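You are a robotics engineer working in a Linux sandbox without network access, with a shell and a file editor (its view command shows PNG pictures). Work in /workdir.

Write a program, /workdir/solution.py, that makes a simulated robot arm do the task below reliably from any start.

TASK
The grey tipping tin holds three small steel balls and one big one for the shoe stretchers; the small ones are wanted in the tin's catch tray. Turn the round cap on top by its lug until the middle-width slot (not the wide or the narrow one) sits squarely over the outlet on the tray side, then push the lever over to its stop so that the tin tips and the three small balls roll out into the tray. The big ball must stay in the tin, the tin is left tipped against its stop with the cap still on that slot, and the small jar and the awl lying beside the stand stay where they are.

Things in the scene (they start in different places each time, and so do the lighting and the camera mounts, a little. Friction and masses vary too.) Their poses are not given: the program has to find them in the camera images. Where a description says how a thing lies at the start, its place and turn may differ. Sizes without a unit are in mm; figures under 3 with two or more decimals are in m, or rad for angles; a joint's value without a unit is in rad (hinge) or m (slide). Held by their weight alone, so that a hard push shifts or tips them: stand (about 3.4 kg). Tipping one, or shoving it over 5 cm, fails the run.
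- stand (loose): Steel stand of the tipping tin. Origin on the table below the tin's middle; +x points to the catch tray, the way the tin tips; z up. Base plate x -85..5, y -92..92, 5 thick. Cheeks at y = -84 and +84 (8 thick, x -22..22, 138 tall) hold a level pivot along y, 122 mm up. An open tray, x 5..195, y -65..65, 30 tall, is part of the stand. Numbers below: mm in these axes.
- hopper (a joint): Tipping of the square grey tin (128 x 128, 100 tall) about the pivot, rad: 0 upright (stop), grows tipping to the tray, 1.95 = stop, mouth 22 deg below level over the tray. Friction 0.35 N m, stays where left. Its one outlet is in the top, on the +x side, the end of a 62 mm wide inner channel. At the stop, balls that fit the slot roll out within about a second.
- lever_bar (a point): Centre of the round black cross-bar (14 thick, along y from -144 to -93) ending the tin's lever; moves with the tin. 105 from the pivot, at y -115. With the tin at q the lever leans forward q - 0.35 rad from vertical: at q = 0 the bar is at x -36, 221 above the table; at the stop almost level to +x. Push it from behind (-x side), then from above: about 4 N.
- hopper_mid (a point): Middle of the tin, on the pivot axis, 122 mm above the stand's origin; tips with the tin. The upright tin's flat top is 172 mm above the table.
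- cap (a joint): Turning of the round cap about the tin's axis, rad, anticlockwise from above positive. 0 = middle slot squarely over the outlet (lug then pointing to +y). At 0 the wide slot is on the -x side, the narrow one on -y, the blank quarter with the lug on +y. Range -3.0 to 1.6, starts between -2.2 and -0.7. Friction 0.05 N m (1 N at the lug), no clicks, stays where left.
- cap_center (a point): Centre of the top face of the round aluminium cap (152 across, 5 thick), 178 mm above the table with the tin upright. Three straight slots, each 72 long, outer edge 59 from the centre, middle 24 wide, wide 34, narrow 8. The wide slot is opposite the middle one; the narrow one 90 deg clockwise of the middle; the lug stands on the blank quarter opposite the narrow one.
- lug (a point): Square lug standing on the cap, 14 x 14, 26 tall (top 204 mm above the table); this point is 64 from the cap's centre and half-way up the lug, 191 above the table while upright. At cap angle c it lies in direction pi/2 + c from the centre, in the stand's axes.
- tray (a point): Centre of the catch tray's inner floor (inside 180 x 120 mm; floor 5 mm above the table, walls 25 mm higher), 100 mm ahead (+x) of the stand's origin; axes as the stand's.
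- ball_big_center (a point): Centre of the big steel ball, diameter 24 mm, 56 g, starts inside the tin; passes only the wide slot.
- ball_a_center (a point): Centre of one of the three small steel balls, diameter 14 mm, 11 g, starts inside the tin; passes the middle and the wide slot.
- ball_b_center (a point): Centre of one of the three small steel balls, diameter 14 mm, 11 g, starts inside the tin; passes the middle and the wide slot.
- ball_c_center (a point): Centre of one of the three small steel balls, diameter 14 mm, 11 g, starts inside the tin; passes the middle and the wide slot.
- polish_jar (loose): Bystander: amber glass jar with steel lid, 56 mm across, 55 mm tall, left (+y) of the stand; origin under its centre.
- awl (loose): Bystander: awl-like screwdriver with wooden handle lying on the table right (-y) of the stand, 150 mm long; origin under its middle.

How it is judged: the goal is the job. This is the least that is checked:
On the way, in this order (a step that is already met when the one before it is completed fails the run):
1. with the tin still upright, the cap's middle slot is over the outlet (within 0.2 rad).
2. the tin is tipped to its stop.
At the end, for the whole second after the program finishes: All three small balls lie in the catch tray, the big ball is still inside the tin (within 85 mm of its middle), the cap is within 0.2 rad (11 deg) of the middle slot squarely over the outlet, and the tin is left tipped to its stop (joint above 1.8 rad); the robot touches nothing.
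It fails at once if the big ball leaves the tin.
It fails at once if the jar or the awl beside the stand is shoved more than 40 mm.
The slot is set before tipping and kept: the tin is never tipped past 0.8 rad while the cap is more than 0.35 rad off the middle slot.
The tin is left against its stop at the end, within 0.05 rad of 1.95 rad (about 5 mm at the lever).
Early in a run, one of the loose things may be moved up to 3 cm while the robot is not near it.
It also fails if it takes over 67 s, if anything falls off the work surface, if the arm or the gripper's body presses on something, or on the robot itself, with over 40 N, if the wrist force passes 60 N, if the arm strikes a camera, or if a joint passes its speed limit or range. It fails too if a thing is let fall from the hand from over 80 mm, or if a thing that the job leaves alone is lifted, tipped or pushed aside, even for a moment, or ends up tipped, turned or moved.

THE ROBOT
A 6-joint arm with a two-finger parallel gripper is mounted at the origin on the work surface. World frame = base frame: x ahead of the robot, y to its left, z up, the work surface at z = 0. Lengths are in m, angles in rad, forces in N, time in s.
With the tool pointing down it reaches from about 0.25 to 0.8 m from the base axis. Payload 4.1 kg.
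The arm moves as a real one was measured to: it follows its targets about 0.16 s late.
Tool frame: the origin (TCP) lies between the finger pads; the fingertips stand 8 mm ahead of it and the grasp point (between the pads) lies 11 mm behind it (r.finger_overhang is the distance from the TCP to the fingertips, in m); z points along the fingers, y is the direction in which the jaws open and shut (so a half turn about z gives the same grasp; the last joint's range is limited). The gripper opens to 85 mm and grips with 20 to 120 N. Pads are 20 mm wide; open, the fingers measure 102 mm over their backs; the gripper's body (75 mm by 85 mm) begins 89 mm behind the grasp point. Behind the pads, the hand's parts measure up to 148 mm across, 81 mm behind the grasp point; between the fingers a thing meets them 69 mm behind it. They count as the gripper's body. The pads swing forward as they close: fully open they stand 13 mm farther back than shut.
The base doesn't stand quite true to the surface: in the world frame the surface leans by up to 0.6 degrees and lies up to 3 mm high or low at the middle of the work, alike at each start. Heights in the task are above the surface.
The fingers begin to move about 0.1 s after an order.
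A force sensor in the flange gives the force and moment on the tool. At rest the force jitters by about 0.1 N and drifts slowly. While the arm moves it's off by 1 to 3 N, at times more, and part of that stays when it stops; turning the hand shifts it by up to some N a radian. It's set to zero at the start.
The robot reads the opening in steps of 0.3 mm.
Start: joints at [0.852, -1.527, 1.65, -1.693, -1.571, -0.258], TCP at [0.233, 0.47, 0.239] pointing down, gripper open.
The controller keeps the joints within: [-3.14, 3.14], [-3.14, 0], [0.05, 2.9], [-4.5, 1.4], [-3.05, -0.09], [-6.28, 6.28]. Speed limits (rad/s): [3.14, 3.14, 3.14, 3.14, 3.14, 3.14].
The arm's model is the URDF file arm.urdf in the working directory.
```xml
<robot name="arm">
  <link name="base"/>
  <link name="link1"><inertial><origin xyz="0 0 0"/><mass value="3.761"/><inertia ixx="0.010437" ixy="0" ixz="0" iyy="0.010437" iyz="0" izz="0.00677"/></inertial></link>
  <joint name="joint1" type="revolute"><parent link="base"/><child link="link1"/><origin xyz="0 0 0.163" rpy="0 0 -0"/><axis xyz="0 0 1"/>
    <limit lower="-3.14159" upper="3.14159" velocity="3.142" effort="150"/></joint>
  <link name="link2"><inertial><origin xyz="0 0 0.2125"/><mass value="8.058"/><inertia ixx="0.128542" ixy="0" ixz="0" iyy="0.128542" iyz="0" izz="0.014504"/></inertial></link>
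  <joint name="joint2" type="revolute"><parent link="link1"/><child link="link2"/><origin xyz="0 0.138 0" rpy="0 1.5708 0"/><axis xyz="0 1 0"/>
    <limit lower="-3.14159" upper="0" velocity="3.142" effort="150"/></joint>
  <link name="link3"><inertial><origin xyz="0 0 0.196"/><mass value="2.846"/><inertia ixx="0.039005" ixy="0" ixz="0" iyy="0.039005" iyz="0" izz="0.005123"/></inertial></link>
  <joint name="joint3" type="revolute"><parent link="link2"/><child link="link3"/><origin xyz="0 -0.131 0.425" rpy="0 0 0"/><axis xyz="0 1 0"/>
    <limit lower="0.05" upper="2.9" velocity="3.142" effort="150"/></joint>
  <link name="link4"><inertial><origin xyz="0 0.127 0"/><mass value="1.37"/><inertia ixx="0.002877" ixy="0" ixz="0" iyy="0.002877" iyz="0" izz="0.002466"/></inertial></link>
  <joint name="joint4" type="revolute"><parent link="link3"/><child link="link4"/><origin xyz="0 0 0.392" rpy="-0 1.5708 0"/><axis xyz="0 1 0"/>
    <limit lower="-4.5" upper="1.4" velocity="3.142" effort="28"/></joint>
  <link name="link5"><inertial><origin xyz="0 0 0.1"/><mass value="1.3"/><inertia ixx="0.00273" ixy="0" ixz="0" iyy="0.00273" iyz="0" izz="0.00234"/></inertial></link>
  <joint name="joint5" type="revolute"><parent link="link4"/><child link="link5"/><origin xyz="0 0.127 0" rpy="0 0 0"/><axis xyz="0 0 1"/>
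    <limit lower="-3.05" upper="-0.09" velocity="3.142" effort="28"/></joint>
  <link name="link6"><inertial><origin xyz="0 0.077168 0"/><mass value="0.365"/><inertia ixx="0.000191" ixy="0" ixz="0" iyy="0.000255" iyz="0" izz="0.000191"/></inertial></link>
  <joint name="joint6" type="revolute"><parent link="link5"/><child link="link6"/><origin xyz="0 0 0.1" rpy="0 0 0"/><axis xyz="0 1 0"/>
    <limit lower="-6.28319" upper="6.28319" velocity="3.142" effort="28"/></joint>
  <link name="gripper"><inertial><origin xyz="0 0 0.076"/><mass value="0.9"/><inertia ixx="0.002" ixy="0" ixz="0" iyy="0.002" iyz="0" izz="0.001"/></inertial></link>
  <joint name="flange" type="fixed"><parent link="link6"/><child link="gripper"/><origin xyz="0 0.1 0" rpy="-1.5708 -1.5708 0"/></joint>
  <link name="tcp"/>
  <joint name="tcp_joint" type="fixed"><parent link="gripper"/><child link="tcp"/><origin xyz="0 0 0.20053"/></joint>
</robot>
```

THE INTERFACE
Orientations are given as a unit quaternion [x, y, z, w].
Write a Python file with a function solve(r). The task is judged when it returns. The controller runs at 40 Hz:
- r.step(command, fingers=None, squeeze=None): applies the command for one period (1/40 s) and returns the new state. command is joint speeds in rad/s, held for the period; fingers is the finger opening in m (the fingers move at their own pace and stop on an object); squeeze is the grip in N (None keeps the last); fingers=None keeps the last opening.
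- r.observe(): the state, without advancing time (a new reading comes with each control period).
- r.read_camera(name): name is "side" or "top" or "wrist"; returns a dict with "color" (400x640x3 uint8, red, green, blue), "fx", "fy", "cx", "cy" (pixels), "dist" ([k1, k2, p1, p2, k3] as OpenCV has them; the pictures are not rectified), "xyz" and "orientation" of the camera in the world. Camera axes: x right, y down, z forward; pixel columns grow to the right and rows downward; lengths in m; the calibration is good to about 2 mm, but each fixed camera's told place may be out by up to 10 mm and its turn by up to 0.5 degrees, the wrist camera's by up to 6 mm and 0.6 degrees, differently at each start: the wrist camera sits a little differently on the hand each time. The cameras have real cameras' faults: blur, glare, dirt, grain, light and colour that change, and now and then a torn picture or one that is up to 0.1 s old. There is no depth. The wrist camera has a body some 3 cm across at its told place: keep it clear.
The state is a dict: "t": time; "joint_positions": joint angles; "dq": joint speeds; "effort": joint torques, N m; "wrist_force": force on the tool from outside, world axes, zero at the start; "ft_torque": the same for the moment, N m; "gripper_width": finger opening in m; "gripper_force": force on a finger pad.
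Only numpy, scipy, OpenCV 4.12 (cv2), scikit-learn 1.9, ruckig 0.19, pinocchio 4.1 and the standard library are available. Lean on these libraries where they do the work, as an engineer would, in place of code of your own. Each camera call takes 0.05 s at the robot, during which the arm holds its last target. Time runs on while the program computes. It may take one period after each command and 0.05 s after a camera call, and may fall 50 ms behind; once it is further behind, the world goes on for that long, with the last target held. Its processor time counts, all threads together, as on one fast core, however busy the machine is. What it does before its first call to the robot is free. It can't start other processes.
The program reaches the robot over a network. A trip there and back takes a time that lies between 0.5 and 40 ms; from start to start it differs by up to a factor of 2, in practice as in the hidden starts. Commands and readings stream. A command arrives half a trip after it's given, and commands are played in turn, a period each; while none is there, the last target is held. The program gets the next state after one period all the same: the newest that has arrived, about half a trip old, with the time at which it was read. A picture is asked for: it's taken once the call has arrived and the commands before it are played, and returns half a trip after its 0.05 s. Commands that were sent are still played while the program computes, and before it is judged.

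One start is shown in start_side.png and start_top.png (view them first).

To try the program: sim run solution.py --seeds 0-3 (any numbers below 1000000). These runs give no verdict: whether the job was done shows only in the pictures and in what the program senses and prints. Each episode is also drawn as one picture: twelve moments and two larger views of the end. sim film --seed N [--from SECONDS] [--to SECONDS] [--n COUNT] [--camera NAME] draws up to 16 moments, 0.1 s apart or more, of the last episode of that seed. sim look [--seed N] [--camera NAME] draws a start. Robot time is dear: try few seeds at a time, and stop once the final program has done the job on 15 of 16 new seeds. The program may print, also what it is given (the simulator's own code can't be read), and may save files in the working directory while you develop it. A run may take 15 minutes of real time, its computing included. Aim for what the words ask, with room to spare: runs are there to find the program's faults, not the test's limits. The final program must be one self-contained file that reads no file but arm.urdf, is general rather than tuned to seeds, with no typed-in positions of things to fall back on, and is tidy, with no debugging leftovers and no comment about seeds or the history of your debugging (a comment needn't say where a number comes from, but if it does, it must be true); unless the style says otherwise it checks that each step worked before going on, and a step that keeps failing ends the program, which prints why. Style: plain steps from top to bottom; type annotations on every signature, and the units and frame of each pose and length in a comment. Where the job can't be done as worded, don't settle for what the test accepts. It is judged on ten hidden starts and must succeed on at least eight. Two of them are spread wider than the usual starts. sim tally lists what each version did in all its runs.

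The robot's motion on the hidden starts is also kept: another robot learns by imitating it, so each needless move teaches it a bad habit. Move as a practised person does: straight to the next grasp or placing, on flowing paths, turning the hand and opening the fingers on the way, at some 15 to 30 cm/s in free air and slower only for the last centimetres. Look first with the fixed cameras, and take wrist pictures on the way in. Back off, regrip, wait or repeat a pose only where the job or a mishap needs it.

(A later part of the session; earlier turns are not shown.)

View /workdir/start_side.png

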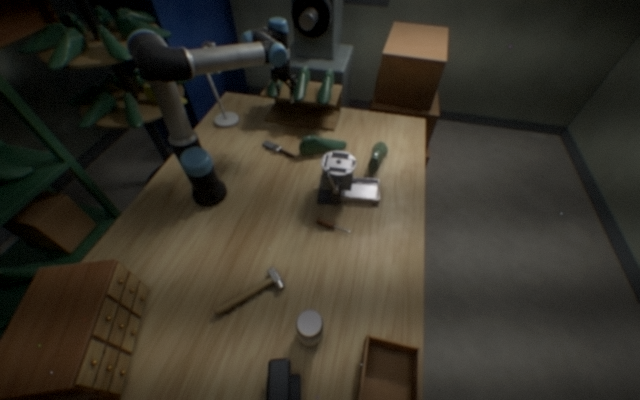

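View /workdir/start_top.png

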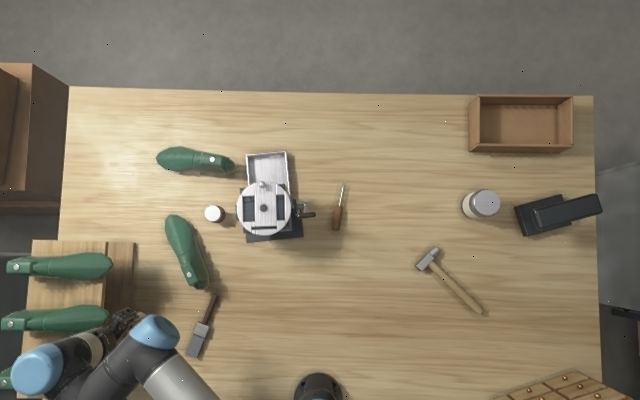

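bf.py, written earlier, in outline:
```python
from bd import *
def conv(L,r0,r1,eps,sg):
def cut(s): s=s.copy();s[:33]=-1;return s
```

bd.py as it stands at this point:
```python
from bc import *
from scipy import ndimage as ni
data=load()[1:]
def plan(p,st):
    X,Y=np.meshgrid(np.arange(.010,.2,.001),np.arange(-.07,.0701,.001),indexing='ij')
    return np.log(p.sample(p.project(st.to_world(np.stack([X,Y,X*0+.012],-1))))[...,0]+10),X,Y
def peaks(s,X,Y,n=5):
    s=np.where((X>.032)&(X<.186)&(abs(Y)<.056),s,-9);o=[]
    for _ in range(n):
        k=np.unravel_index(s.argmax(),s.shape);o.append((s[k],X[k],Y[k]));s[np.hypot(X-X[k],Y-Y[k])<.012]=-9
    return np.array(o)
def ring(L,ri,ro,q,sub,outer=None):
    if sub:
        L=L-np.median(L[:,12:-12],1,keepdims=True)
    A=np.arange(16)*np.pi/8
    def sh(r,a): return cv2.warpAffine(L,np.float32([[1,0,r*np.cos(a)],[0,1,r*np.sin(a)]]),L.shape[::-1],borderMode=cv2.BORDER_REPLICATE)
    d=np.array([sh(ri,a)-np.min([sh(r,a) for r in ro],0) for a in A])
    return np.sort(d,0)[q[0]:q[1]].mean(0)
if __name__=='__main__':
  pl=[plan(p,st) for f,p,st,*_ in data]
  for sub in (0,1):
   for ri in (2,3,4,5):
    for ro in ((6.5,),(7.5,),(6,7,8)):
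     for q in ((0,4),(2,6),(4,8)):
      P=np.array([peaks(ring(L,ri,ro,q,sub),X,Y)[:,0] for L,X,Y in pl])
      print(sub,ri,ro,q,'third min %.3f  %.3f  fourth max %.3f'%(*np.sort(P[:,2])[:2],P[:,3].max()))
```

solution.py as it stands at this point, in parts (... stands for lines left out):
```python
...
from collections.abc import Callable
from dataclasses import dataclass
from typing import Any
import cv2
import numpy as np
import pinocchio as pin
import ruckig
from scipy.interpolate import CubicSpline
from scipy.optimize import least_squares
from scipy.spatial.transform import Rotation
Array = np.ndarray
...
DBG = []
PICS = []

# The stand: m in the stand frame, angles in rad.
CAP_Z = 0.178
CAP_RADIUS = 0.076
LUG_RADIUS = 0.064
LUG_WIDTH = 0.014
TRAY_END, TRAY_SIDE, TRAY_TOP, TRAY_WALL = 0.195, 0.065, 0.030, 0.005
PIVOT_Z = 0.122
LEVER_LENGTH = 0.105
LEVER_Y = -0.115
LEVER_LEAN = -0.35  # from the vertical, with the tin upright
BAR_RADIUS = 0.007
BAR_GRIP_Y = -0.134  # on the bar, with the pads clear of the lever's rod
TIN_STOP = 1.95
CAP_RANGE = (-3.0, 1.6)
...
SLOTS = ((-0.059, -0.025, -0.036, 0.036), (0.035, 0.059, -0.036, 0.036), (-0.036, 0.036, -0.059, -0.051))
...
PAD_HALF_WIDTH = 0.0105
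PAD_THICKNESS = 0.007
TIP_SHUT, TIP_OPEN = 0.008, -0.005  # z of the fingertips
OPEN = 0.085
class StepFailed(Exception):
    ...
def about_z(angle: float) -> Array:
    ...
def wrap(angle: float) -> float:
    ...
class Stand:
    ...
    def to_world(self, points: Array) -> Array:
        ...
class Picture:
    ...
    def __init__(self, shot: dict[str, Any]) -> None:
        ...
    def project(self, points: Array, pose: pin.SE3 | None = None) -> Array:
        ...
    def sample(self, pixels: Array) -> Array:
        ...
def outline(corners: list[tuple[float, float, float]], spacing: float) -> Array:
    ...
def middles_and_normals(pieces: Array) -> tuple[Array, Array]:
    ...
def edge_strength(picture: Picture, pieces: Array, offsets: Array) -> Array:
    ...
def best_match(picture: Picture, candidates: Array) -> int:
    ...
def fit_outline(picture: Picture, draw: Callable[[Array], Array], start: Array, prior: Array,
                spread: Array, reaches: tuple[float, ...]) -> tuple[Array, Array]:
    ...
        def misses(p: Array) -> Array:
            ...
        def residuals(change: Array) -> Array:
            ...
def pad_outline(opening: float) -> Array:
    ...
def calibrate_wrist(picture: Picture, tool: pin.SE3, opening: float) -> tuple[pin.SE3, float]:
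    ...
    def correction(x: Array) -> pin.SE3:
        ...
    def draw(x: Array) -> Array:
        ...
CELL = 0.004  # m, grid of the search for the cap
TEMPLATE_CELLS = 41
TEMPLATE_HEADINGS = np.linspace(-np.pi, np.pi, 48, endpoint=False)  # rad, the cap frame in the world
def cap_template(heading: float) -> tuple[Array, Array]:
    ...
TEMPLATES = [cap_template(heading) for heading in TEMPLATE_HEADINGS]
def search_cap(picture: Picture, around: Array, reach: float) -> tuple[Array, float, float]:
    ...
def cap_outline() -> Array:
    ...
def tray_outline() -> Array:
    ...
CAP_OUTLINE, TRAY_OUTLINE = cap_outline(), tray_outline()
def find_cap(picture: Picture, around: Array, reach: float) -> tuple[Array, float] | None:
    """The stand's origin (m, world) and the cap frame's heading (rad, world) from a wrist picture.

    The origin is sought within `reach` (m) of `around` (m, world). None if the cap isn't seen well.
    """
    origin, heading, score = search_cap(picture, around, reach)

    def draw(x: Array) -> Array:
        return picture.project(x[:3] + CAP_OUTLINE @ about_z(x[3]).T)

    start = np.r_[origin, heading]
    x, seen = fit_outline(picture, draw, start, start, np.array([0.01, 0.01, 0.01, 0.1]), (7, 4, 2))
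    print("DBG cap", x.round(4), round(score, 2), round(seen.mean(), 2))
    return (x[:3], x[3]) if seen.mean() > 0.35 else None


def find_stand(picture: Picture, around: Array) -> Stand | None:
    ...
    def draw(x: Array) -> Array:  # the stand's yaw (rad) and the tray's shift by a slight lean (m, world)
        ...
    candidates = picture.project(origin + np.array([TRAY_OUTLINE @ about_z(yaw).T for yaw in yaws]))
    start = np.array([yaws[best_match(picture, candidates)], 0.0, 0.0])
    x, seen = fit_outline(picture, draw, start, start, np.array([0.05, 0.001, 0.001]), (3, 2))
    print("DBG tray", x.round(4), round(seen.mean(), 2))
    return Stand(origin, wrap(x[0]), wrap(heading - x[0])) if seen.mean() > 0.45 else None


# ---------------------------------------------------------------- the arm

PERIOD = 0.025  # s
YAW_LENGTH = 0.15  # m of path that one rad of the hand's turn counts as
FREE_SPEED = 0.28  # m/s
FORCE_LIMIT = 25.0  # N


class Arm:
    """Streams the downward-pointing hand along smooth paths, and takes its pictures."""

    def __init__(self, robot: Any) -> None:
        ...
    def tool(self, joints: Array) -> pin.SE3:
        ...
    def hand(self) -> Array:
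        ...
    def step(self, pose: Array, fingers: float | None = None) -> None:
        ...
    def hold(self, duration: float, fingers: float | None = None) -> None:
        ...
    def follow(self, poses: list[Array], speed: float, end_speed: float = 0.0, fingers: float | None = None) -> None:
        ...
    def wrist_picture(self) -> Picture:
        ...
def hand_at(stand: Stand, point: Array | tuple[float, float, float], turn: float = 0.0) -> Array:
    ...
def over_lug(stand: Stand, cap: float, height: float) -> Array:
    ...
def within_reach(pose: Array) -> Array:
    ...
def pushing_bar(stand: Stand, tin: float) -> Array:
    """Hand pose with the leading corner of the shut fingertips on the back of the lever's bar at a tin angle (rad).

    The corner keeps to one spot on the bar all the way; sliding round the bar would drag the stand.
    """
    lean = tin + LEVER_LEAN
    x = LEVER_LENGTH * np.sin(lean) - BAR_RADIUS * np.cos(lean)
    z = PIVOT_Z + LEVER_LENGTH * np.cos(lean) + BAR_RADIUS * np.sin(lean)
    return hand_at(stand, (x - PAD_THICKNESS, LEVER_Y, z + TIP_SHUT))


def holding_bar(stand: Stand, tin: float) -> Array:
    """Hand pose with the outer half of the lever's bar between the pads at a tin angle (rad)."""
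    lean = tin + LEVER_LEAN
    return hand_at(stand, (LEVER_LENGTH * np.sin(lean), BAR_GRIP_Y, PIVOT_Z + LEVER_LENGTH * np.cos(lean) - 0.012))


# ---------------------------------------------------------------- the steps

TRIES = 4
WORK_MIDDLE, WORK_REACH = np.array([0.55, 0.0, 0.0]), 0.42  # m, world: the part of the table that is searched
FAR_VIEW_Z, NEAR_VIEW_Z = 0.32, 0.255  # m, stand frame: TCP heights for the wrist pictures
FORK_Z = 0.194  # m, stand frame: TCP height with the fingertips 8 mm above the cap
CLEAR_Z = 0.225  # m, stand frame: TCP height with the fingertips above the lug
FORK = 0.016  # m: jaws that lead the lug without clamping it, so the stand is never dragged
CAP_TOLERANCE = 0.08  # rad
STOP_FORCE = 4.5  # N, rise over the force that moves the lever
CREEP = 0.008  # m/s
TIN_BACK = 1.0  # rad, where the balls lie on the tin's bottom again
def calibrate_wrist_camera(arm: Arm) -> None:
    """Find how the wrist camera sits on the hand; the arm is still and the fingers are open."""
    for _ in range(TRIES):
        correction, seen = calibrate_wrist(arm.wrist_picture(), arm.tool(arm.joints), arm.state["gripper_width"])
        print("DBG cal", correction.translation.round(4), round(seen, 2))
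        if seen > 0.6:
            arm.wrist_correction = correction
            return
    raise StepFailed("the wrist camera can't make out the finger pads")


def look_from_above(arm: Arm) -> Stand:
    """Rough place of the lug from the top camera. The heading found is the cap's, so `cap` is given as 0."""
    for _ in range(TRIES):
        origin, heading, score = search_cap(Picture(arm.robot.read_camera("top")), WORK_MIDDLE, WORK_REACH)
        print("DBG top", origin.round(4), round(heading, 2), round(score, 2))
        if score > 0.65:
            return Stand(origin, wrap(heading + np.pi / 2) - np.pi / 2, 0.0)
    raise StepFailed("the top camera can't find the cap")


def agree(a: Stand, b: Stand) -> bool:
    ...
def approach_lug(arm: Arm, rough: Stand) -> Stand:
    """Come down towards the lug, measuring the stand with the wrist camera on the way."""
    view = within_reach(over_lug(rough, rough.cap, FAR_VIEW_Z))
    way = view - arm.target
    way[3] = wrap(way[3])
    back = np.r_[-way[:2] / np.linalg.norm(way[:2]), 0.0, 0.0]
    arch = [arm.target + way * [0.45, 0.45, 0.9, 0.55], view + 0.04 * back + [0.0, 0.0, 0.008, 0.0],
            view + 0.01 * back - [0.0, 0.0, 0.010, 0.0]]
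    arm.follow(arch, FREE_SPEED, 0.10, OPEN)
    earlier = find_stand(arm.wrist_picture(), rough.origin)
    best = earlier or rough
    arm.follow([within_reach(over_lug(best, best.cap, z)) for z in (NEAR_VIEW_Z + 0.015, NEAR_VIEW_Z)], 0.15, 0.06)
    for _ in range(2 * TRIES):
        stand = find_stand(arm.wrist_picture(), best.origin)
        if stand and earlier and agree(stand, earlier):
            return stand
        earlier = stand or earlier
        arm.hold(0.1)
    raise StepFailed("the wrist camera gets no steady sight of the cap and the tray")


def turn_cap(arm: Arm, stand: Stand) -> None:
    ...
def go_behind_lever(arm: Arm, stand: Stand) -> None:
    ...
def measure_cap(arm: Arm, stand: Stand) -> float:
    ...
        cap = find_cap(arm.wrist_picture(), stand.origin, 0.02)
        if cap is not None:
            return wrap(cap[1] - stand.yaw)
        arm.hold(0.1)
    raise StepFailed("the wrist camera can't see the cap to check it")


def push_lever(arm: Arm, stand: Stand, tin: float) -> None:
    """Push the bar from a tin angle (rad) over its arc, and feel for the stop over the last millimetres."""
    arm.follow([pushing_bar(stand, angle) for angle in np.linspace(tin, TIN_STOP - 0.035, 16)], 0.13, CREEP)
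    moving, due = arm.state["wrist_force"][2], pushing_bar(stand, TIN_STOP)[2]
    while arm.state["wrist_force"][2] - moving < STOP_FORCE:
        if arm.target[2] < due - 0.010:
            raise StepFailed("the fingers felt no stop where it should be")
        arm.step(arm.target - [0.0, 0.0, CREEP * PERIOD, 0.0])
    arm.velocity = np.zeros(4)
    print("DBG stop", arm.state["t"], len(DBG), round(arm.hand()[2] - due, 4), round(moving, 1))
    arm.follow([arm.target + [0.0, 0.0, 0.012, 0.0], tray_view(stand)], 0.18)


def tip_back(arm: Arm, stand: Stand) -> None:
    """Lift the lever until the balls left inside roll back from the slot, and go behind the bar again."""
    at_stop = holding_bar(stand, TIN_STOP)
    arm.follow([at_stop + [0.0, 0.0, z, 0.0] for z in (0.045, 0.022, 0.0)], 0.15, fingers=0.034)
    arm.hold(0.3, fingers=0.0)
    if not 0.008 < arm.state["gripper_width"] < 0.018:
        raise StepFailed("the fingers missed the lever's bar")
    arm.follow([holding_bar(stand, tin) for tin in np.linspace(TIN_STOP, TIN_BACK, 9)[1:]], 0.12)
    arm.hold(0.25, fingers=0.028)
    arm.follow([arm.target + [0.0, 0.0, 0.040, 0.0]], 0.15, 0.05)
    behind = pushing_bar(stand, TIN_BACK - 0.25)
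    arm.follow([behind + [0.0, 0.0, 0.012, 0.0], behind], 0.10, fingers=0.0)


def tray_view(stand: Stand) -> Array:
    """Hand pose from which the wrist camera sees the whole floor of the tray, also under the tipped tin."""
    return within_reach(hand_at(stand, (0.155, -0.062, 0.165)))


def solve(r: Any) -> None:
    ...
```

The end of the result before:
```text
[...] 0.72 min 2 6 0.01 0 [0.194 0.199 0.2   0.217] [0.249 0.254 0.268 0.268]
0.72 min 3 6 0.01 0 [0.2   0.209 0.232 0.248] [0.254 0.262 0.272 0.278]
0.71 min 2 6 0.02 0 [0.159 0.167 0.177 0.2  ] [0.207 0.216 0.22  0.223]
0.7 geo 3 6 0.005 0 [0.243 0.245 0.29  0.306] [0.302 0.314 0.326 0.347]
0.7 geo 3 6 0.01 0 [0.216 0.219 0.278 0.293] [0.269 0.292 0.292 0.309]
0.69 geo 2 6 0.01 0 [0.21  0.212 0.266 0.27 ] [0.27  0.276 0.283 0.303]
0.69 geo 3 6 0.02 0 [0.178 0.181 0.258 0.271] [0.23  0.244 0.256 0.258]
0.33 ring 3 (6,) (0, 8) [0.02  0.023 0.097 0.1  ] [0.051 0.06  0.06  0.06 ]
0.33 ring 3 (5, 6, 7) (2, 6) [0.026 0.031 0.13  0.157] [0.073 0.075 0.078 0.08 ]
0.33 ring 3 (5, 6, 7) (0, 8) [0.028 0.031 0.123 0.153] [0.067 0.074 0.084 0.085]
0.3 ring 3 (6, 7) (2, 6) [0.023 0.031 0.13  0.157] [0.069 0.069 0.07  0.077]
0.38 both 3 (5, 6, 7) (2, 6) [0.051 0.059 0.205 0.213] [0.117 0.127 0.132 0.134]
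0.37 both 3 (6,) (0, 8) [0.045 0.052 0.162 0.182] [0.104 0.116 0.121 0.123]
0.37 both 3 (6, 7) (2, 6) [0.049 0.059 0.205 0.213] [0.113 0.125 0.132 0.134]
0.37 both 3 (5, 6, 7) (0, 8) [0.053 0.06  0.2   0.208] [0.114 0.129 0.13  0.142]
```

```bash
cd /workdir; sed -i 's/(X<.186)&(abs(Y)<.056)/(X<.1905)\&(abs(Y)<.0585)/; s/np.arange(.010,.2,.001)/np.arange(.010,.205,.001)/' bd.py; sed -i 's/^truth=.*/truth=[peaks(cut(np.sqrt(np.maximum(ring(L,3,(5,6,7),(2,6),0),0))*sum(conv(L,2,6,.02,.8))),X,Y,3)[:,1:] for L,X,Y in pl]/' bf.py; python3 bf.py; python3 -c "
from bf import *
for T in truth:print((T*1e3).round().astype(int).tolist())"
```

```text
1.02 sum 2 6 0.02 0.8 [0.52  0.521 0.524 0.574] [0.477 0.495 0.505 0.508]
1.01 sum 3 6 0.02 0 [0.525 0.541 0.546 0.548] [0.494 0.499 0.52  0.521]
0.99 sum 3 6 0.04 0.8 [0.437 0.441 0.483 0.495] [0.374 0.403 0.423 0.442]
0.98 sum 3 6 0.02 0.8 [0.507 0.556 0.567 0.581] [0.496 0.503 0.506 0.52 ]
0.96 min 3 6 0.04 0 [0.188 0.199 0.203 0.211] [0.174 0.18  0.187 0.195]
0.95 min 3 6 0.04 0.8 [0.185 0.199 0.206 0.216] [0.165 0.168 0.183 0.195]
0.91 min 2 6 0.04 0.8 [0.162 0.176 0.184 0.191] [0.157 0.166 0.168 0.178]
0.9 min 3 6 0.02 0 [0.215 0.235 0.247 0.262] [0.214 0.22  0.237 0.238]
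1.04 geo 2 6 0.02 0.8 [0.256 0.256 0.261 0.271] [0.234 0.237 0.241 0.246]
1.03 geo 3 6 0.04 0.8 [0.217 0.218 0.242 0.247] [0.183 0.184 0.185 0.21 ]
1.01 geo 3 6 0.04 0 [0.215 0.228 0.237 0.239] [0.186 0.191 0.193 0.212]
1.0 geo 3 6 0.02 0 [0.258 0.271 0.273 0.274] [0.23  0.244 0.256 0.258]
1.95 ring 2 (6.5,) (0, 4) [0.111 0.133 0.135 0.139] [0.045 0.045 0.052 0.057]
1.92 ring 3 (6.5,) (0, 6) [0.1   0.101 0.109 0.123] [0.038 0.043 0.043 0.052]
1.92 ring 3 (5, 6, 7) (0, 4) [0.096 0.136 0.138 0.139] [0.036 0.036 0.047 0.05 ]
1.81 ring 2 (6, 7) (0, 4) [0.112 0.147 0.149 0.152] [0.051 0.052 0.058 0.062]
1.64 both 3 (6, 7) (0, 6) [0.195 0.198 0.206 0.216] [0.105 0.108 0.109 0.119]
1.64 both 3 (5, 6, 7) (0, 4) [0.184 0.189 0.201 0.209] [0.082 0.083 0.084 0.112]
1.62 both 3 (5, 6, 7) (0, 6) [0.195 0.198 0.206 0.216] [0.106 0.11  0.112 0.12 ]
1.6 both 2 (6, 7) (0, 4) [0.199 0.2   0.2   0.217] [0.099 0.102 0.108 0.124]
[[188, 26], [151, -29], [182, -22]]
[[182, 52], [182, -24], [182, 24]]
[[183, -23], [178, 23], [170, 51]]
[[189, 27], [189, -23], [189, -51]]
[[182, -24], [182, 23], [182, 52]]
[[183, -26], [62, -22], [184, 26]]
[[182, 46], [182, -31], [182, 18]]
[[179, -20], [171, -52], [183, 25]]
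[[183, 26], [183, -24], [182, 51]]
[[183, 24], [153, -4], [176, -29]]
[[177, -26], [184, 26], [155, -9]]
[[183, 27], [183, -22], [182, 51]]
[[183, -26], [183, 51], [183, 24]]
[[182, -52], [182, -25], [182, 25]]
[[182, -25], [182, 52], [182, 25]]
```

```bash
cd /workdir; python3 - <<'E'
import re
s=open('solution.py').read()
def rep(a,b):
    global s
    assert s.count(a)==1,a
    s=s.replace(a,b)
s=s[:s.index("def tray_view(")]
s='\n'.join(l for l in s.split('\n') if 'DBG' not in l and 'PICS' not in l)
rep("origin, heading, score = search_cap(picture, around, reach)","origin, heading, _ = search_cap(picture, around, reach)")
rep("# ---------------------------------------------------------------- the arm",'''def follow_tray(picture: Picture, stand: Stand) -> Stand | None:
    """The stand, which may have slid a little, from a wrist picture of its tray; None if that isn't seen well."""
    def moved(x: Array) -> Stand:  # the origin's shift (m, world) and the turn (rad)
        return Stand(stand.origin + [x[0], x[1], 0.0], stand.yaw + x[2], stand.cap)

    def draw(x: Array) -> Array:
        return picture.project(moved(x).to_world(TRAY_OUTLINE))

    shifts = np.linspace(-0.006, 0.006, 7)
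    guesses = np.array([(x, y, turn) for x in shifts for y in shifts for turn in np.linspace(-0.048, 0.048, 9)])
    candidates = picture.project(np.array([moved(guess).to_world(TRAY_OUTLINE[::2]) for guess in guesses]))
    start = guesses[best_match(picture, candidates)]
    x, seen = fit_outline(picture, draw, start, np.zeros(3), np.array([0.005, 0.005, 0.03]), (3, 2))
    return moved(x) if seen.mean() > 0.45 else None


def count_balls(picture: Picture, stand: Stand) -> int:
    """Number of small balls in the tray. In sun or shade, a ball is brighter in its middle than all round its rim."""
    x, y = np.meshgrid(np.arange(0.032, 0.190, 0.001), np.arange(-0.058, 0.0581, 0.001))  # m, stand frame

    def brightness(radius: float, angle: float) -> Array:
        points = np.stack([x + radius * np.cos(angle), y + radius * np.sin(angle), np.full_like(x, BALL_Z)], -1)
        return np.log(picture.sample(picture.project(stand.to_world(points)))[..., 0] + 10)

    falls = [brightness(0.002, angle) - brightness(0.0065, angle) for angle in np.arange(16) * np.pi / 8]
    score = np.sort(falls, axis=0)[:4].mean(0)
    count = 0
    while score.max() > 0.08:
        best = np.unravel_index(score.argmax(), score.shape)
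        score[np.hypot(x - x[best], y - y[best]) < 0.012] = 0.0
        count += 1
    return count


# ---------------------------------------------------------------- the arm''')
# sample the plan once and shift it, which is much cheaper than projecting it 32 times
a=s.index("    x, y = np.meshgrid(np.arange(0.032");b=s.index("    count = 0\n")
s=s[:a]+'''    x, y = np.meshgrid(np.arange(0.020, 0.200, 0.001), np.arange(-0.070, 0.0701, 0.001))  # m, stand frame
    pixels = picture.project(stand.to_world(np.stack([x, y, np.full_like(x, BALL_Z)], -1)))
    plan = np.log(picture.sample(pixels)[..., 0] + 10)

    def shifted(cells: float, angle: float) -> Array:
        shift = np.array([[1.0, 0.0, cells * np.cos(angle)], [0.0, 1.0, cells * np.sin(angle)]])
        return cv2.warpAffine(plan, shift, plan.shape[::-1], borderMode=cv2.BORDER_REPLICATE)

    falls = np.sort([shifted(2.0, angle) - shifted(6.5, angle) for angle in np.arange(16) * np.pi / 8], axis=0)
    score = falls[:4].mean(0) * ((x > 0.032) & (x < 0.190) & (np.abs(y) < 0.058))
'''+s[b:]
rep("PIVOT_Z = 0.122\n","BALL_Z = 0.012  # centre of a small ball in the tray\nPIVOT_Z = 0.122\n")
rep("FORCE_LIMIT = 25.0","FORCE_LIMIT = 30.0")
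rep("if seen > 0.6:","if seen > 0.5:");rep("if score > 0.65:","if score > 0.55:")
rep('''            return stand
        earlier = stand or earlier''','''            stand.origin[2] = max(stand.origin[2], earlier.origin[2])  # on the way down, a late picture errs low
            return stand
        earlier = stand or earlier''')
rep('''at a tin angle (rad)."""
    lean = tin + LEVER_LEAN
    return hand_at(stand, (LEVER_LENGTH * np.sin(lean), BAR_GRIP_Y, PIVOT_Z + LEVER_LENGTH * np.cos(lean) - 0.012))
''','''at a tin angle (rad).

    The bar is taken at the stop, and rolls towards the fingertips as it is lifted.
    """
    lean, depth = tin + LEVER_LEAN, 0.014 - BAR_RADIUS * (TIN_STOP - tin)
    return hand_at(stand, (LEVER_LENGTH * np.sin(lean), BAR_GRIP_Y, PIVOT_Z + LEVER_LENGTH * np.cos(lean) - depth))


def tray_view(stand: Stand) -> Array:
    """Hand pose from which the wrist camera sees the floor of the tray, also under the tipped tin."""
    return within_reach(hand_at(stand, (0.155, -0.062, 0.165)))
''')
rep('''and feel for the stop over the last millimetres."""''','''feel for the stop, and lift off towards the tray."""''')
rep("(0.045, 0.022, 0.0)","(0.047, 0.023, 0.0)")
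rep('''def push_lever(''','''def set_slot(arm: Arm, stand: Stand) -> Stand:
    """Turn the cap until a picture shows the middle slot over the outlet; ends behind the lever's bar."""
    for _ in range(TRIES):
        stand = approach_lug(arm, stand)
        turn_cap(arm, stand)
        go_behind_lever(arm, stand)
        stand.cap = measure_cap(arm, stand)
        print(f"The middle slot is {stand.cap:+.3f} rad off the outlet.")
        if abs(stand.cap) < CAP_TOLERANCE:
            return stand
        arm.follow([arm.target + [0.0, 0.0, 0.04, 0.0]], 0.15, 0.10)
    raise StepFailed("the cap doesn't stay on the middle slot")


def push_lever(''')
rep('''    arm.velocity = np.zeros(4)
    arm.follow([arm.target + [0.0, 0.0, 0.012''','''    print(f"The stop was felt {1000 * (arm.hand()[2] - due):+.1f} mm from where it was due.")
    arm.velocity = np.zeros(4)
    arm.follow([arm.target + [0.0, 0.0, 0.012''')
s=s.rstrip()+'''


def look_into_tray(arm: Arm, stand: Stand) -> tuple[Stand, int]:
    """The stand as it is now and the number of balls in its tray, allowing a slow ball time to arrive."""
    balls = 0
    for wait in (0.1, 0.4, 0.5, 0.6):
        arm.hold(wait)
        picture = arm.wrist_picture()
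        stand = follow_tray(picture, stand) or stand
        balls = count_balls(picture, stand)
        if balls >= SMALL_BALLS:
            break
    print(f"Balls seen in the tray: {balls}.")
    return stand, balls


def pour(arm: Arm, stand: Stand) -> None:
    """Tip the tin to its stop; if a small ball sticks behind the big one, tip it back and over again."""
    push_lever(arm, stand, 0.0)
    stand, balls = look_into_tray(arm, stand)
    for _ in range(TRIES - 1):
        if balls >= SMALL_BALLS:
            break
        tip_back(arm, stand)
        push_lever(arm, stand, TIN_BACK - 0.1)
        stand, balls = look_into_tray(arm, stand)
    if balls < SMALL_BALLS:
        raise StepFailed("not all the small balls are seen in the tray")


def solve(r: Any) -> None:
    """Do the job, or print why it stopped."""
    arm = Arm(r)
    try:
        rough = look_from_above(arm)
        calibrate_wrist_camera(arm)
        stand = set_slot(arm, rough)
        pour(arm, stand)
        print("Done.")
    except StepFailed as failure:
        print(f"Stopped: {failure}.")
'''
rep("TRIES = 4\n","TRIES = 4\nSMALL_BALLS = 3\n")
open('solution.py','w').write(s)
E
cat > t6.py <<'E'
import pickle,glob,os,time,numpy as np,solution as S,pinocchio as pin,cv2
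for f in sorted(glob.glob('old/r_*')+glob.glob('d/r_*'),key=os.path.getmtime):
    D,P,st=pickle.load(open(f,'rb'));p=S.Picture(P[-1][0]);p.pose=pin.SE3(P[-1][1]);st=S.Stand(**st)
    t=time.process_time();n=S.follow_tray(p,st)
    print(f,n and ((n.origin-st.origin).round(4),round(n.yaw-st.yaw,3)),S.count_balls(p,n or st),round(time.process_time()-t,3))
# empty trays in the approach pictures
print('empty',[S.count_balls(*(lambda D,P,st:(lambda p:(setattr(p,'pose',pin.SE3(P[2][1])) or p,S.Stand(**st)))(S.Picture(P[2][0])))(*pickle.load(open(f,'rb')))) for f in glob.glob('d/r_*')])
# kinematic dry run over far-flung starts
class Mock:
    def __init__(s): s.q=np.array([0.852,-1.527,1.65,-1.693,-1.571,-0.258]);s.v=0;s.e=9;s.t=0
    def observe(s): return dict(t=s.t,joint_positions=s.q.copy(),wrist_force=np.zeros(3),gripper_width=.012)
    def step(s,c,fingers=None,squeeze=None): s.q=s.q+c*.025;s.v=max(s.v,abs(c).max());s.e=min(s.e,s.q[2]);s.t+=.025;return s.observe()
S.Arm.wrist_picture=lambda s:None
for x in (.38,.62,.67):
  for y in (-.28,0,.28):
    out=[]
    for yaw in (-.7,0,.7):
      for c in (-2.6,-.4):
        st=S.Stand(np.array([x,y,0.]),yaw,c);S.find_stand=lambda p,a:st
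        m=Mock();a=S.Arm(m)
        try:
            S.approach_lug(a,S.Stand(st.origin,yaw+c,0));S.turn_cap(a,st);S.go_behind_lever(a,st)
            a.follow([S.pushing_bar(st,q) for q in np.linspace(0,1.95,16)],.13);a.follow([a.target+[0,0,.012,0],S.tray_view(st)],.18);S.tip_back(a,st)
            out.append('%.1f/%.2f'%(m.v,m.e))
        except S.StepFailed: out.append('FAIL@%.1f'%m.t)
    print(x,y,out)
E
python3 t6.py
for s in $(seq 130 189); do p=$(sim look --seed $s --camera wrist | awk '{print $2}'); mv $p wl/$s.png; done
python3 - <<'E'
import solution as S,glob,cv2,numpy as np,pickle,pinocchio as pin
m=pin.buildModelFromUrdf('arm.urdf');d=m.createData()
o=pickle.load(open(sorted(glob.glob('d/g*'))[0],'rb'))
pin.framesForwardKinematics(m,d,o['s']['joint_positions']);T=d.oMf[m.getFrameId('tcp')]
X=[]
for f in sorted(glob.glob('wl/*')):
    c,s=S.calibrate_wrist(S.Picture(dict(o['wrist'],color=cv2.imread(f)[...,::-1].copy())),T,.0854);X.append([np.linalg.norm(c.translation)*1e3,s])
X=np.array(X);print(len(X),np.sort(X[:,0])[-6:].round(1),np.sort(X[:,1])[:6].round(2))
E
```

```text
old/r_0.4929_0.0499.pkl (array([ 0.0016, -0.0068,  0.    ]), np.float64(0.054)) 3 0.038
old/r_0.5156_-0.1077.pkl (array([ 0.0038, -0.0044,  0.    ]), np.float64(0.052)) 3 0.029
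old/r_0.4653_0.1856.pkl (array([ 0.0063, -0.003 ,  0.    ]), np.float64(0.052)) 3 0.029
old/r_0.5348_0.1255.pkl (array([ 0.0031, -0.0052,  0.    ]), np.float64(0.054)) 3 0.029
old/r_0.6123_-0.0729.pkl (array([ 0.0045, -0.0048,  0.    ]), np.float64(0.052)) 3 0.029
old/r_0.6174_-0.0393.pkl (array([ 0.0035, -0.0054,  0.    ]), np.float64(0.054)) 3 0.027
old/r_0.5407_0.1825.pkl (array([0.0009, 0.0002, 0.    ]), np.float64(0.0)) 3 0.029
d/r_0.4653_0.1856.pkl (array([-0.001 , -0.0008,  0.    ]), np.float64(-0.024)) 3 0.029
d/r_0.5578_0.1860.pkl (array([-0.0001, -0.0015,  0.    ]), np.float64(0.006)) 3 0.029
d/r_0.5919_-0.0930.pkl (array([-0.0002,  0.0013,  0.    ]), np.float64(-0.002)) 3 0.031
d/r_0.5422_-0.0226.pkl (array([-0.0005,  0.0001,  0.    ]), np.float64(-0.001)) 3 0.03
d/r_0.5293_0.0631.pkl (array([0.0005, 0.0003, 0.    ]), np.float64(0.0)) 3 0.03
d/r_0.5766_-0.0977.pkl (array([ 0.001 , -0.0003,  0.    ]), np.float64(0.003)) 3 0.03
d/r_0.5448_0.1083.pkl (array([0.0005, 0.0012, 0.    ]), np.float64(0.002)) 3 0.029
d/r_0.5454_0.1228.pkl (array([ 0.0008, -0.0006,  0.    ]), np.float64(0.001)) 3 0.032
d/r_0.4576_-0.0856.pkl (array([ 0.0003, -0.0008,  0.    ]), np.float64(0.003)) 3 0.031
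empty [0, 1, 0, 0, 1, 0, 1, 1, 0]
0.38 -0.28 ['1.5/1.51', '1.2/1.51', '1.7/1.42', '1.3/1.42', '1.8/1.38', '1.4/1.38']
0.38 0 ['1.4/1.65', '1.1/1.63', '1.6/1.65', '1.2/1.65', '1.8/1.63', '1.4/1.65']
0.38 0.28 ['1.8/1.57', '1.1/1.42', '1.5/1.53', '1.1/1.43', '1.6/1.46', '1.8/1.48']
0.62 -0.28 ['1.5/0.68', '1.2/0.68', '1.6/0.45', '1.3/0.45', '1.7/0.24', '1.3/0.24']
0.62 0 ['1.5/1.21', '1.1/1.01', '1.6/0.92', '1.2/0.92', '1.7/0.83', '1.3/0.83']
0.62 0.28 ['1.6/1.00', '1.1/0.69', '1.5/0.77', '1.2/0.77', '1.6/0.46', '1.3/0.46']
0.67 -0.28 ['1.5/0.41', '1.3/0.41', 'FAIL@11.7', 'FAIL@9.7', 'FAIL@9.2', 'FAIL@7.4']
0.67 0 ['1.5/1.00', '1.2/0.78', '1.6/0.62', '1.2/0.62', '1.7/0.50', '1.3/0.50']
0.67 0.28 ['1.6/0.78', '1.3/0.48', '1.5/0.41', '1.4/0.41', '1.7/0.05', '1.7/0.05']
90 [7.  7.2 7.2 7.5 7.8 8. ] [0.64 0.68 0.73 0.73 0.78 0.8 ]
```

```bash
cd /workdir; python3 - <<'E'
import pickle,glob,numpy as np,solution as S,pinocchio as pin
import bd
for f in glob.glob('d/r_*'):
    D,P,st=pickle.load(open(f,'rb'));p=S.Picture(P[2][0]);p.pose=pin.SE3(P[2][1]);st=S.Stand(**st)
    L,X,Y=bd.plan(p,st);s=bd.ring(L,2,(6.5,),(0,4),0)
    k=bd.peaks(s,X,Y,1)[0];w=st.to_world(np.array([k[1],k[2],.012]));c=p.pose.translation
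    hit=c+(w-c)*(c[2]-.178)/(c[2]-w[2])
    print(k.round(3),'ray meets cap plane at r=%.3f'%np.linalg.norm((hit-st.origin)[:2]),'open tray max %.3f'%bd.peaks(np.where(X>.10,s,0),X,Y,1)[0,0])
E
cp solution.py diag.py; cat >> diag.py <<'E'

_l,_t,_c=look_from_above,turn_cap,count_balls
N={'t':0,'c':0}
def look_from_above(arm):
    s=_l(arm);a=s.origin[1]*100;s.origin=s.origin+0.04*np.array([np.cos(a),np.sin(a),0]);return s
def turn_cap(arm,st):
    N['t']+=1;print('stand',st)
    _t(arm,Stand(st.origin,st.yaw-0.2,st.cap+0.2) if N['t']==1 else st)
def count_balls(p,st):
    N['c']+=1;n=_c(p,st);print('count',n,st);return n if N['c']>4 else 2
E
sim run diag.py --seeds 15-16
```

```text
[0.019 0.039 0.052] ray meets cap plane at r=0.091 open tray max 0.012
[0.127 0.04  0.038] ray meets cap plane at r=0.074 open tray max 0.021
[ 0.052  0.171 -0.051] ray meets cap plane at r=0.162 open tray max 0.052
[ 0.027  0.097 -0.049] ray meets cap plane at r=0.119 open tray max 0.020
[0.102 0.036 0.037] ray meets cap plane at r=0.076 open tray max 0.053
[0.058 0.183 0.051] ray meets cap plane at r=0.169 open tray max 0.058
[ 0.104  0.041 -0.004] ray meets cap plane at r=0.076 open tray max 0.042
[0.145 0.034 0.042] ray meets cap plane at r=0.076 open tray max 0.027
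[0.032 0.037 0.05 ] ray meets cap plane at r=0.076 open tray max 0.025
seed 15: ran (20.37 s)
  peaks (forces smoothed over 0.04 s; joint_speed as a share of its limit): {'wrist_N': 12.3, 'joint_speed': 0.45}
  printed:
    stand Stand(origin=array([ 0.53971899,  0.19413091, -0.00140912]), yaw=np.float64(-0.2636423040101388), cap=np.float64(-1.6184037703166465))
    The middle slot is -0.010 rad off the outlet.
    The stop was felt -0.7 mm from where it was due.
    count 3 Stand(origin=array([ 0.54015033,  0.19268634, -0.00140912]), yaw=np.float64(-0.2657522326403378), cap=np.float64(-0.009838642995497082))
    count 3 Stand(origin=array([ 0.5402101 ,  0.19283244, -0.00140912]), yaw=np.float64(-0.26719224691050336), cap=np.float64(-0.009838642995497082))
    count 3 Stand(origin=array([ 0.54022519,  0.19283857, -0.00140912]), yaw=np.float64(-0.2671701231179942), cap=np.float64(-0.009838642995497082))
    count 3 Stand(origin=array([ 0.54020274,  0.19285772, -0.00140912]), yaw=np.float64(-0.26725477976669776), cap=np.float64(-0.009838642995497082))
    Balls seen in the tray: 2.
    The stop was felt -0.6 mm from where it was due.
    count 3 Stand(origin=array([ 0.53996339,  0.19286551, -0.00140912]), yaw=np.float64(-0.268798752257239), cap=np.float64(-0.009838642995497082))
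    Balls seen in the tray: 3.
    Done.
seed 16: ran (20.43 s)
  peaks (forces smoothed over 0.04 s; joint_speed as a share of its limit): {'wrist_N': 11.68, 'joint_speed': 0.47}
  printed:
    stand Stand(origin=array([ 0.55908943,  0.05815994, -0.0008416 ]), yaw=np.float64(-0.05348832204036125), cap=np.float64(-1.2071338064796948))
    The middle slot is -0.032 rad off the outlet.
    The stop was felt -0.9 mm from where it was due.
    count 3 Stand(origin=array([ 0.55939992,  0.05794854, -0.0008416 ]), yaw=np.float64(-0.05208785336738362), cap=np.float64(-0.03159245337436234))
    count 3 Stand(origin=array([ 0.55945005,  0.05788752, -0.0008416 ]), yaw=np.float64(-0.05108403763789868), cap=np.float64(-0.03159245337436234))
    count 3 Stand(origin=array([ 0.55944324,  0.05788061, -0.0008416 ]), yaw=np.float64(-0.05136741493953852), cap=np.float64(-0.03159245337436234))
    count 3 Stand(origin=array([ 0.55944746,  0.05792416, -0.0008416 ]), yaw=np.float64(-0.051386564444972395), cap=np.float64(-0.03159245337436234))
    Balls seen in the tray: 2.
    The stop was felt -0.9 mm from where it was due.
    count 3 Stand(origin=array([ 0.55957411,  0.05740924, -0.0008416 ]), yaw=np.float64(-0.046933964699947504), cap=np.float64(-0.03159245337436234))
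    Balls seen in the tray: 3.
    Done.
seed 15 drawn, picture: /workdir/pics/film_24_15.png
seed 16 drawn, picture: /workdir/pics/film_24_16.png
2 run
```

```bash
cd /workdir; cp solution.py diag.py; cat >> diag.py <<'E'

_t,_g=turn_cap,go_behind_lever
N={'t':0}
def turn_cap(arm,st):
    N['t']+=1
    _t(arm,Stand(st.origin,st.yaw-0.25,st.cap+0.25) if N['t']==1 else st)
def go_behind_lever(arm,st):
    if N['t']==1: arm.follow([arm.target+[0,0,.035,0]],.1); arm.follow([hand_at(st,(-0.062,-0.070,CLEAR_Z)),pushing_bar(st,-0.17)],.25,fingers=0.0)
    else: _g(arm,st)
E
sim run diag.py --seeds 17; cat solution.py | sed -n '/^# -* the arm/,$p'
```

```text
seed 17: ran (16.88 s)
  peaks (forces smoothed over 0.04 s; joint_speed as a share of its limit): {'wrist_N': 10.75, 'joint_speed': 0.47}
  printed:
    The middle slot is -0.267 rad off the outlet.
    The middle slot is -0.011 rad off the outlet.
    The stop was felt -0.1 mm from where it was due.
    Balls seen in the tray: 5.
    Done.
seed 17 drawn, picture: /workdir/pics/film_25_17.png
1 run
# ---------------------------------------------------------------- the arm

PERIOD = 0.025  # s
YAW_LENGTH = 0.15  # m of path that one rad of the hand's turn counts as
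FREE_SPEED = 0.28  # m/s
FORCE_LIMIT = 30.0  # N


class Arm:
    """Streams the downward-pointing hand along smooth paths, and takes its pictures."""

    def __init__(self, robot: Any) -> None:
        self.model = pin.buildModelFromUrdf("arm.urdf")
        self.data = self.model.createData()
        self.tcp = self.model.getFrameId("tcp")
        self.robot = robot
        self.state = robot.observe()
        self.joints = np.array(self.state["joint_positions"])  # rad, as last commanded
        self.target = self.hand()  # hand pose, as last commanded
        self.velocity = np.zeros(4)  # of the target: m/s, the yaw counted by YAW_LENGTH
        self.wrist_correction = pin.SE3.Identity()  # told camera pose to true one, camera frame

    def tool(self, joints: Array) -> pin.SE3:
        """The tool frame in the world (m) at these joint angles (rad)."""
        pin.framesForwardKinematics(self.model, self.data, joints)
        return self.data.oMf[self.tcp].copy()

    def hand(self) -> Array:
        """The measured hand pose."""
        tool = self.tool(np.array(self.state["joint_positions"]))
        return np.r_[tool.translation, np.arctan2(tool.rotation[1, 0], tool.rotation[0, 0])]

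    def step(self, pose: Array, fingers: float | None = None) -> None:
        """Command a hand pose and a finger opening (m) for one period."""
        joints, rotation = self.joints, about_z(pose[3]) @ np.diag([1.0, -1.0, -1.0])
        for _ in range(3):
            tool = self.tool(joints)
            error = np.r_[pose[:3] - tool.translation, pin.log3(rotation @ tool.rotation.T)]
            jacobian = pin.computeFrameJacobian(self.model, self.data, joints, self.tcp, pin.LOCAL_WORLD_ALIGNED)
            joints = joints + np.linalg.solve(jacobian, error)
        speeds = (joints - self.joints) / PERIOD
        if np.abs(speeds).max() > 3.0:
            raise StepFailed("the path is out of the arm's easy reach")
        self.state = self.robot.step(speeds, fingers=fingers, squeeze=20.0)
        self.joints, self.target = joints, pose
        if np.linalg.norm(self.state["wrist_force"]) > FORCE_LIMIT:
            self.robot.step(np.clip((self.state["joint_positions"] - joints) / PERIOD, -3.0, 3.0))  # stop pressing
            raise StepFailed("the hand ran into something")

    def hold(self, duration: float, fingers: float | None = None) -> None:
        """Stay put for a time (s) while the fingers go to their opening (m)."""
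        self.velocity = np.zeros(4)
        for _ in range(round(duration / PERIOD)):
            self.step(self.target, fingers)

    def follow(self, poses: list[Array], speed: float, end_speed: float = 0.0, fingers: float | None = None) -> None:
        """Move through the hand poses on one smooth curve that carries on from the present motion.

        Speeds are in m/s; the fingers go to their opening (m) on the way.
        """
        weights = np.array([1.0, 1.0, 1.0, YAW_LENGTH])
        points = np.array([self.target, *poses])
        points[:, 3] = np.unwrap(points[:, 3])
        points *= weights
        knots = np.r_[0.0, np.cumsum(np.linalg.norm(np.diff(points, axis=0), axis=1))]
        start_speed = np.linalg.norm(self.velocity)
        first = (1, self.velocity / start_speed) if start_speed > 1e-3 else "natural"
        curve = CubicSpline(knots, points, bc_type=(first, "natural"))

        limits, timing = ruckig.InputParameter(1), ruckig.Trajectory(1)
        limits.current_position, limits.current_velocity = [0.0], [start_speed]
        limits.target_position, limits.target_velocity = [knots[-1]], [end_speed]
        limits.max_velocity, limits.max_acceleration, limits.max_jerk = [speed], [0.9], [8.0]
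        ruckig.Ruckig(1).calculate(limits, timing)

        for t in np.linspace(0.0, timing.duration, int(np.ceil(timing.duration / PERIOD)) + 1)[1:]:
            self.step(curve(timing.at_time(t)[0][0]) / weights, fingers)
        direction = curve(knots[-1], 1)
        self.velocity = end_speed * direction / np.linalg.norm(direction)

    def wrist_picture(self) -> Picture:
        """A wrist picture, with the camera's pose corrected."""
        picture = Picture(self.robot.read_camera("wrist"))
        picture.pose = picture.pose * self.wrist_correction
        return picture


def hand_at(stand: Stand, point: Array | tuple[float, float, float], turn: float = 0.0) -> Array:
    """Hand pose with the TCP at a point (m, stand frame) and the jaws square to a lug at cap angle `turn` (rad)."""
    return np.r_[stand.to_world(np.array(point)), stand.yaw + np.pi / 2 + turn]


def over_lug(stand: Stand, cap: float, height: float) -> Array:
    """Hand pose with the jaws astride the lug's place at a cap angle (rad), the TCP at a height (m, stand frame)."""
    return hand_at(stand, about_z(cap) @ [0.0, LUG_RADIUS, height], cap)


def within_reach(pose: Array) -> Array:
    """A hand pose for looking, drawn towards the base if the elbow would otherwise be almost straight."""
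    span, wrist_rise, wrist_length, side_offset = 0.80, 0.1375, 0.10, 0.134  # m, from the arm's links
    limit = np.hypot(np.sqrt(span ** 2 - (pose[2] + wrist_rise) ** 2) + wrist_length, side_offset)
    return np.r_[pose[:2] * min(1.0, limit / np.linalg.norm(pose[:2])), pose[2:]]


def pushing_bar(stand: Stand, tin: float) -> Array:
    """Hand pose with the leading corner of the shut fingertips on the back of the lever's bar at a tin angle (rad).

    The corner keeps to one spot on the bar all the way; sliding round the bar would drag the stand.
    """
    lean = tin + LEVER_LEAN
    x = LEVER_LENGTH * np.sin(lean) - BAR_RADIUS * np.cos(lean)
    z = PIVOT_Z + LEVER_LENGTH * np.cos(lean) + BAR_RADIUS * np.sin(lean)
    return hand_at(stand, (x - PAD_THICKNESS, LEVER_Y, z + TIP_SHUT))


def holding_bar(stand: Stand, tin: float) -> Array:
    """Hand pose with the outer half of the lever's bar between the pads at a tin angle (rad).

    The bar is taken at the stop, and rolls towards the fingertips as it is lifted.
    """
    lean, depth = tin + LEVER_LEAN, 0.014 - BAR_RADIUS * (TIN_STOP - tin)
    return hand_at(stand, (LEVER_LENGTH * np.sin(lean), BAR_GRIP_Y, PIVOT_Z + LEVER_LENGTH * np.cos(lean) - depth))


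def tray_view(stand: Stand) -> Array:
    """Hand pose from which the wrist camera sees the floor of the tray, also under the tipped tin."""
    return within_reach(hand_at(stand, (0.155, -0.062, 0.165)))


# ---------------------------------------------------------------- the steps

TRIES = 4
SMALL_BALLS = 3
WORK_MIDDLE, WORK_REACH = np.array([0.55, 0.0, 0.0]), 0.42  # m, world: the part of the table that is searched
FAR_VIEW_Z, NEAR_VIEW_Z = 0.32, 0.255  # m, stand frame: TCP heights for the wrist pictures
FORK_Z = 0.194  # m, stand frame: TCP height with the fingertips 8 mm above the cap
CLEAR_Z = 0.225  # m, stand frame: TCP height with the fingertips above the lug
FORK = 0.016  # m: jaws that lead the lug without clamping it, so the stand is never dragged
CAP_TOLERANCE = 0.08  # rad
STOP_FORCE = 4.5  # N, rise over the force that moves the lever
CREEP = 0.008  # m/s
TIN_BACK = 1.0  # rad, where the balls lie on the tin's bottom again


def calibrate_wrist_camera(arm: Arm) -> None:
    """Find how the wrist camera sits on the hand; the arm is still and the fingers are open."""
    for _ in range(TRIES):
        correction, seen = calibrate_wrist(arm.wrist_picture(), arm.tool(arm.joints), arm.state["gripper_width"])
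        if seen > 0.5:
            arm.wrist_correction = correction
            return
    raise StepFailed("the wrist camera can't make out the finger pads")


def look_from_above(arm: Arm) -> Stand:
    """Rough place of the lug from the top camera. The heading found is the cap's, so `cap` is given as 0."""
    for _ in range(TRIES):
        origin, heading, score = search_cap(Picture(arm.robot.read_camera("top")), WORK_MIDDLE, WORK_REACH)
        if score > 0.55:
            return Stand(origin, wrap(heading + np.pi / 2) - np.pi / 2, 0.0)
    raise StepFailed("the top camera can't find the cap")


def agree(a: Stand, b: Stand) -> bool:
    """Whether two sightings show the same; a late or torn picture from the moving hand does not."""
    return bool(np.linalg.norm(a.origin - b.origin) < 0.004 and abs(a.yaw - b.yaw) < 0.025 and abs(a.cap - b.cap) < 0.05)


def approach_lug(arm: Arm, rough: Stand) -> Stand:
    """Come down towards the lug, measuring the stand with the wrist camera on the way."""
    view = within_reach(over_lug(rough, rough.cap, FAR_VIEW_Z))
    way = view - arm.target
    way[3] = wrap(way[3])
    back = np.r_[-way[:2] / np.linalg.norm(way[:2]), 0.0, 0.0]
    arch = [arm.target + way * [0.45, 0.45, 0.9, 0.55], view + 0.04 * back + [0.0, 0.0, 0.008, 0.0],
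            view + 0.01 * back - [0.0, 0.0, 0.010, 0.0]]
    arm.follow(arch, FREE_SPEED, 0.10, OPEN)
    earlier = find_stand(arm.wrist_picture(), rough.origin)
    best = earlier or rough
    arm.follow([within_reach(over_lug(best, best.cap, z)) for z in (NEAR_VIEW_Z + 0.015, NEAR_VIEW_Z)], 0.15, 0.06)
    for _ in range(2 * TRIES):
        stand = find_stand(arm.wrist_picture(), best.origin)
        if stand and earlier and agree(stand, earlier):
            stand.origin[2] = max(stand.origin[2], earlier.origin[2])  # on the way down, a late picture errs low
            return stand
        earlier = stand or earlier
        arm.hold(0.1)
    raise StepFailed("the wrist camera gets no steady sight of the cap and the tray")


def turn_cap(arm: Arm, stand: Stand) -> None:
    """Set the jaws astride the lug and lead it round until the middle slot is over the outlet."""
    arm.follow([over_lug(stand, stand.cap, z) for z in np.linspace(CLEAR_Z, FORK_Z, 3)], 0.10, fingers=0.026)
    end = -np.sign(stand.cap) * (FORK - LUG_WIDTH) / 2 / LUG_RADIUS  # the jaws run ahead by their play
    arm.follow([over_lug(stand, cap, FORK_Z) for cap in np.linspace(stand.cap, end, 13)[1:]], 0.26, fingers=FORK)


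def go_behind_lever(arm: Arm, stand: Stand) -> None:
    """Lift off the lug and cross over the cap to just behind the lever's bar, shutting the fingers."""
    behind = pushing_bar(stand, -0.17)
    arm.follow([over_lug(stand, 0.0, FORK_Z + 0.015), hand_at(stand, (-0.004, 0.045, CLEAR_Z + 0.003))], 0.15, 0.15)
    arm.follow([hand_at(stand, (-0.062, -0.070, CLEAR_Z)), behind], FREE_SPEED, fingers=0.0)


def measure_cap(arm: Arm, stand: Stand) -> float:
    """The cap's angle (rad) from a wrist picture."""
    for _ in range(TRIES):
        cap = find_cap(arm.wrist_picture(), stand.origin, 0.02)
        if cap is not None:
            return wrap(cap[1] - stand.yaw)
        arm.hold(0.1)
    raise StepFailed("the wrist camera can't see the cap to check it")


def set_slot(arm: Arm, stand: Stand) -> Stand:
    """Turn the cap until a picture shows the middle slot over the outlet; ends behind the lever's bar."""
    for _ in range(TRIES):
        stand = approach_lug(arm, stand)
        turn_cap(arm, stand)
        go_behind_lever(arm, stand)
        stand.cap = measure_cap(arm, stand)
        print(f"The middle slot is {stand.cap:+.3f} rad off the outlet.")
        if abs(stand.cap) < CAP_TOLERANCE:
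            return stand
        arm.follow([arm.target + [0.0, 0.0, 0.04, 0.0]], 0.15, 0.10)
    raise StepFailed("the cap doesn't stay on the middle slot")


def push_lever(arm: Arm, stand: Stand, tin: float) -> None:
    """Push the bar from a tin angle (rad) over its arc, feel for the stop, and lift off towards the tray."""
    arm.follow([pushing_bar(stand, angle) for angle in np.linspace(tin, TIN_STOP - 0.035, 16)], 0.13, CREEP)
    moving, due = arm.state["wrist_force"][2], pushing_bar(stand, TIN_STOP)[2]
    while arm.state["wrist_force"][2] - moving < STOP_FORCE:
        if arm.target[2] < due - 0.010:
            raise StepFailed("the fingers felt no stop where it should be")
        arm.step(arm.target - [0.0, 0.0, CREEP * PERIOD, 0.0])
    print(f"The stop was felt {1000 * (arm.hand()[2] - due):+.1f} mm from where it was due.")
    arm.velocity = np.zeros(4)
    arm.follow([arm.target + [0.0, 0.0, 0.012, 0.0], tray_view(stand)], 0.18)


def tip_back(arm: Arm, stand: Stand) -> None:
    """Lift the lever until the balls left inside roll back from the slot, and go behind the bar again."""
    at_stop = holding_bar(stand, TIN_STOP)
    arm.follow([at_stop + [0.0, 0.0, z, 0.0] for z in (0.047, 0.023, 0.0)], 0.15, fingers=0.034)
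    arm.hold(0.3, fingers=0.0)
    if not 0.008 < arm.state["gripper_width"] < 0.018:
        raise StepFailed("the fingers missed the lever's bar")
    arm.follow([holding_bar(stand, tin) for tin in np.linspace(TIN_STOP, TIN_BACK, 9)[1:]], 0.12)
    arm.hold(0.25, fingers=0.028)
    arm.follow([arm.target + [0.0, 0.0, 0.040, 0.0]], 0.15, 0.05)
    behind = pushing_bar(stand, TIN_BACK - 0.25)
    arm.follow([behind + [0.0, 0.0, 0.012, 0.0], behind], 0.10, fingers=0.0)


def look_into_tray(arm: Arm, stand: Stand) -> tuple[Stand, int]:
    """The stand as it is now and the number of balls in its tray, allowing a slow ball time to arrive."""
    balls = 0
    for wait in (0.1, 0.4, 0.5, 0.6):
        arm.hold(wait)
        picture = arm.wrist_picture()
        stand = follow_tray(picture, stand) or stand
        balls = count_balls(picture, stand)
        if balls >= SMALL_BALLS:
            break
    print(f"Balls seen in the tray: {balls}.")
    return stand, balls


def pour(arm: Arm, stand: Stand) -> None:
    """Tip the tin to its stop; if a small ball sticks behind the big one, tip it back and over again."""
    push_lever(arm, stand, 0.0)
    stand, balls = look_into_tray(arm, stand)
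    for _ in range(TRIES - 1):
        if balls >= SMALL_BALLS:
            break
        tip_back(arm, stand)
        push_lever(arm, stand, TIN_BACK - 0.1)
        stand, balls = look_into_tray(arm, stand)
    if balls < SMALL_BALLS:
        raise StepFailed("not all the small balls are seen in the tray")


def solve(r: Any) -> None:
    """Do the job, or print why it stopped."""
    arm = Arm(r)
    try:
        rough = look_from_above(arm)
        calibrate_wrist_camera(arm)
        stand = set_slot(arm, rough)
        pour(arm, stand)
        print("Done.")
    except StepFailed as failure:
        print(f"Stopped: {failure}.")
```

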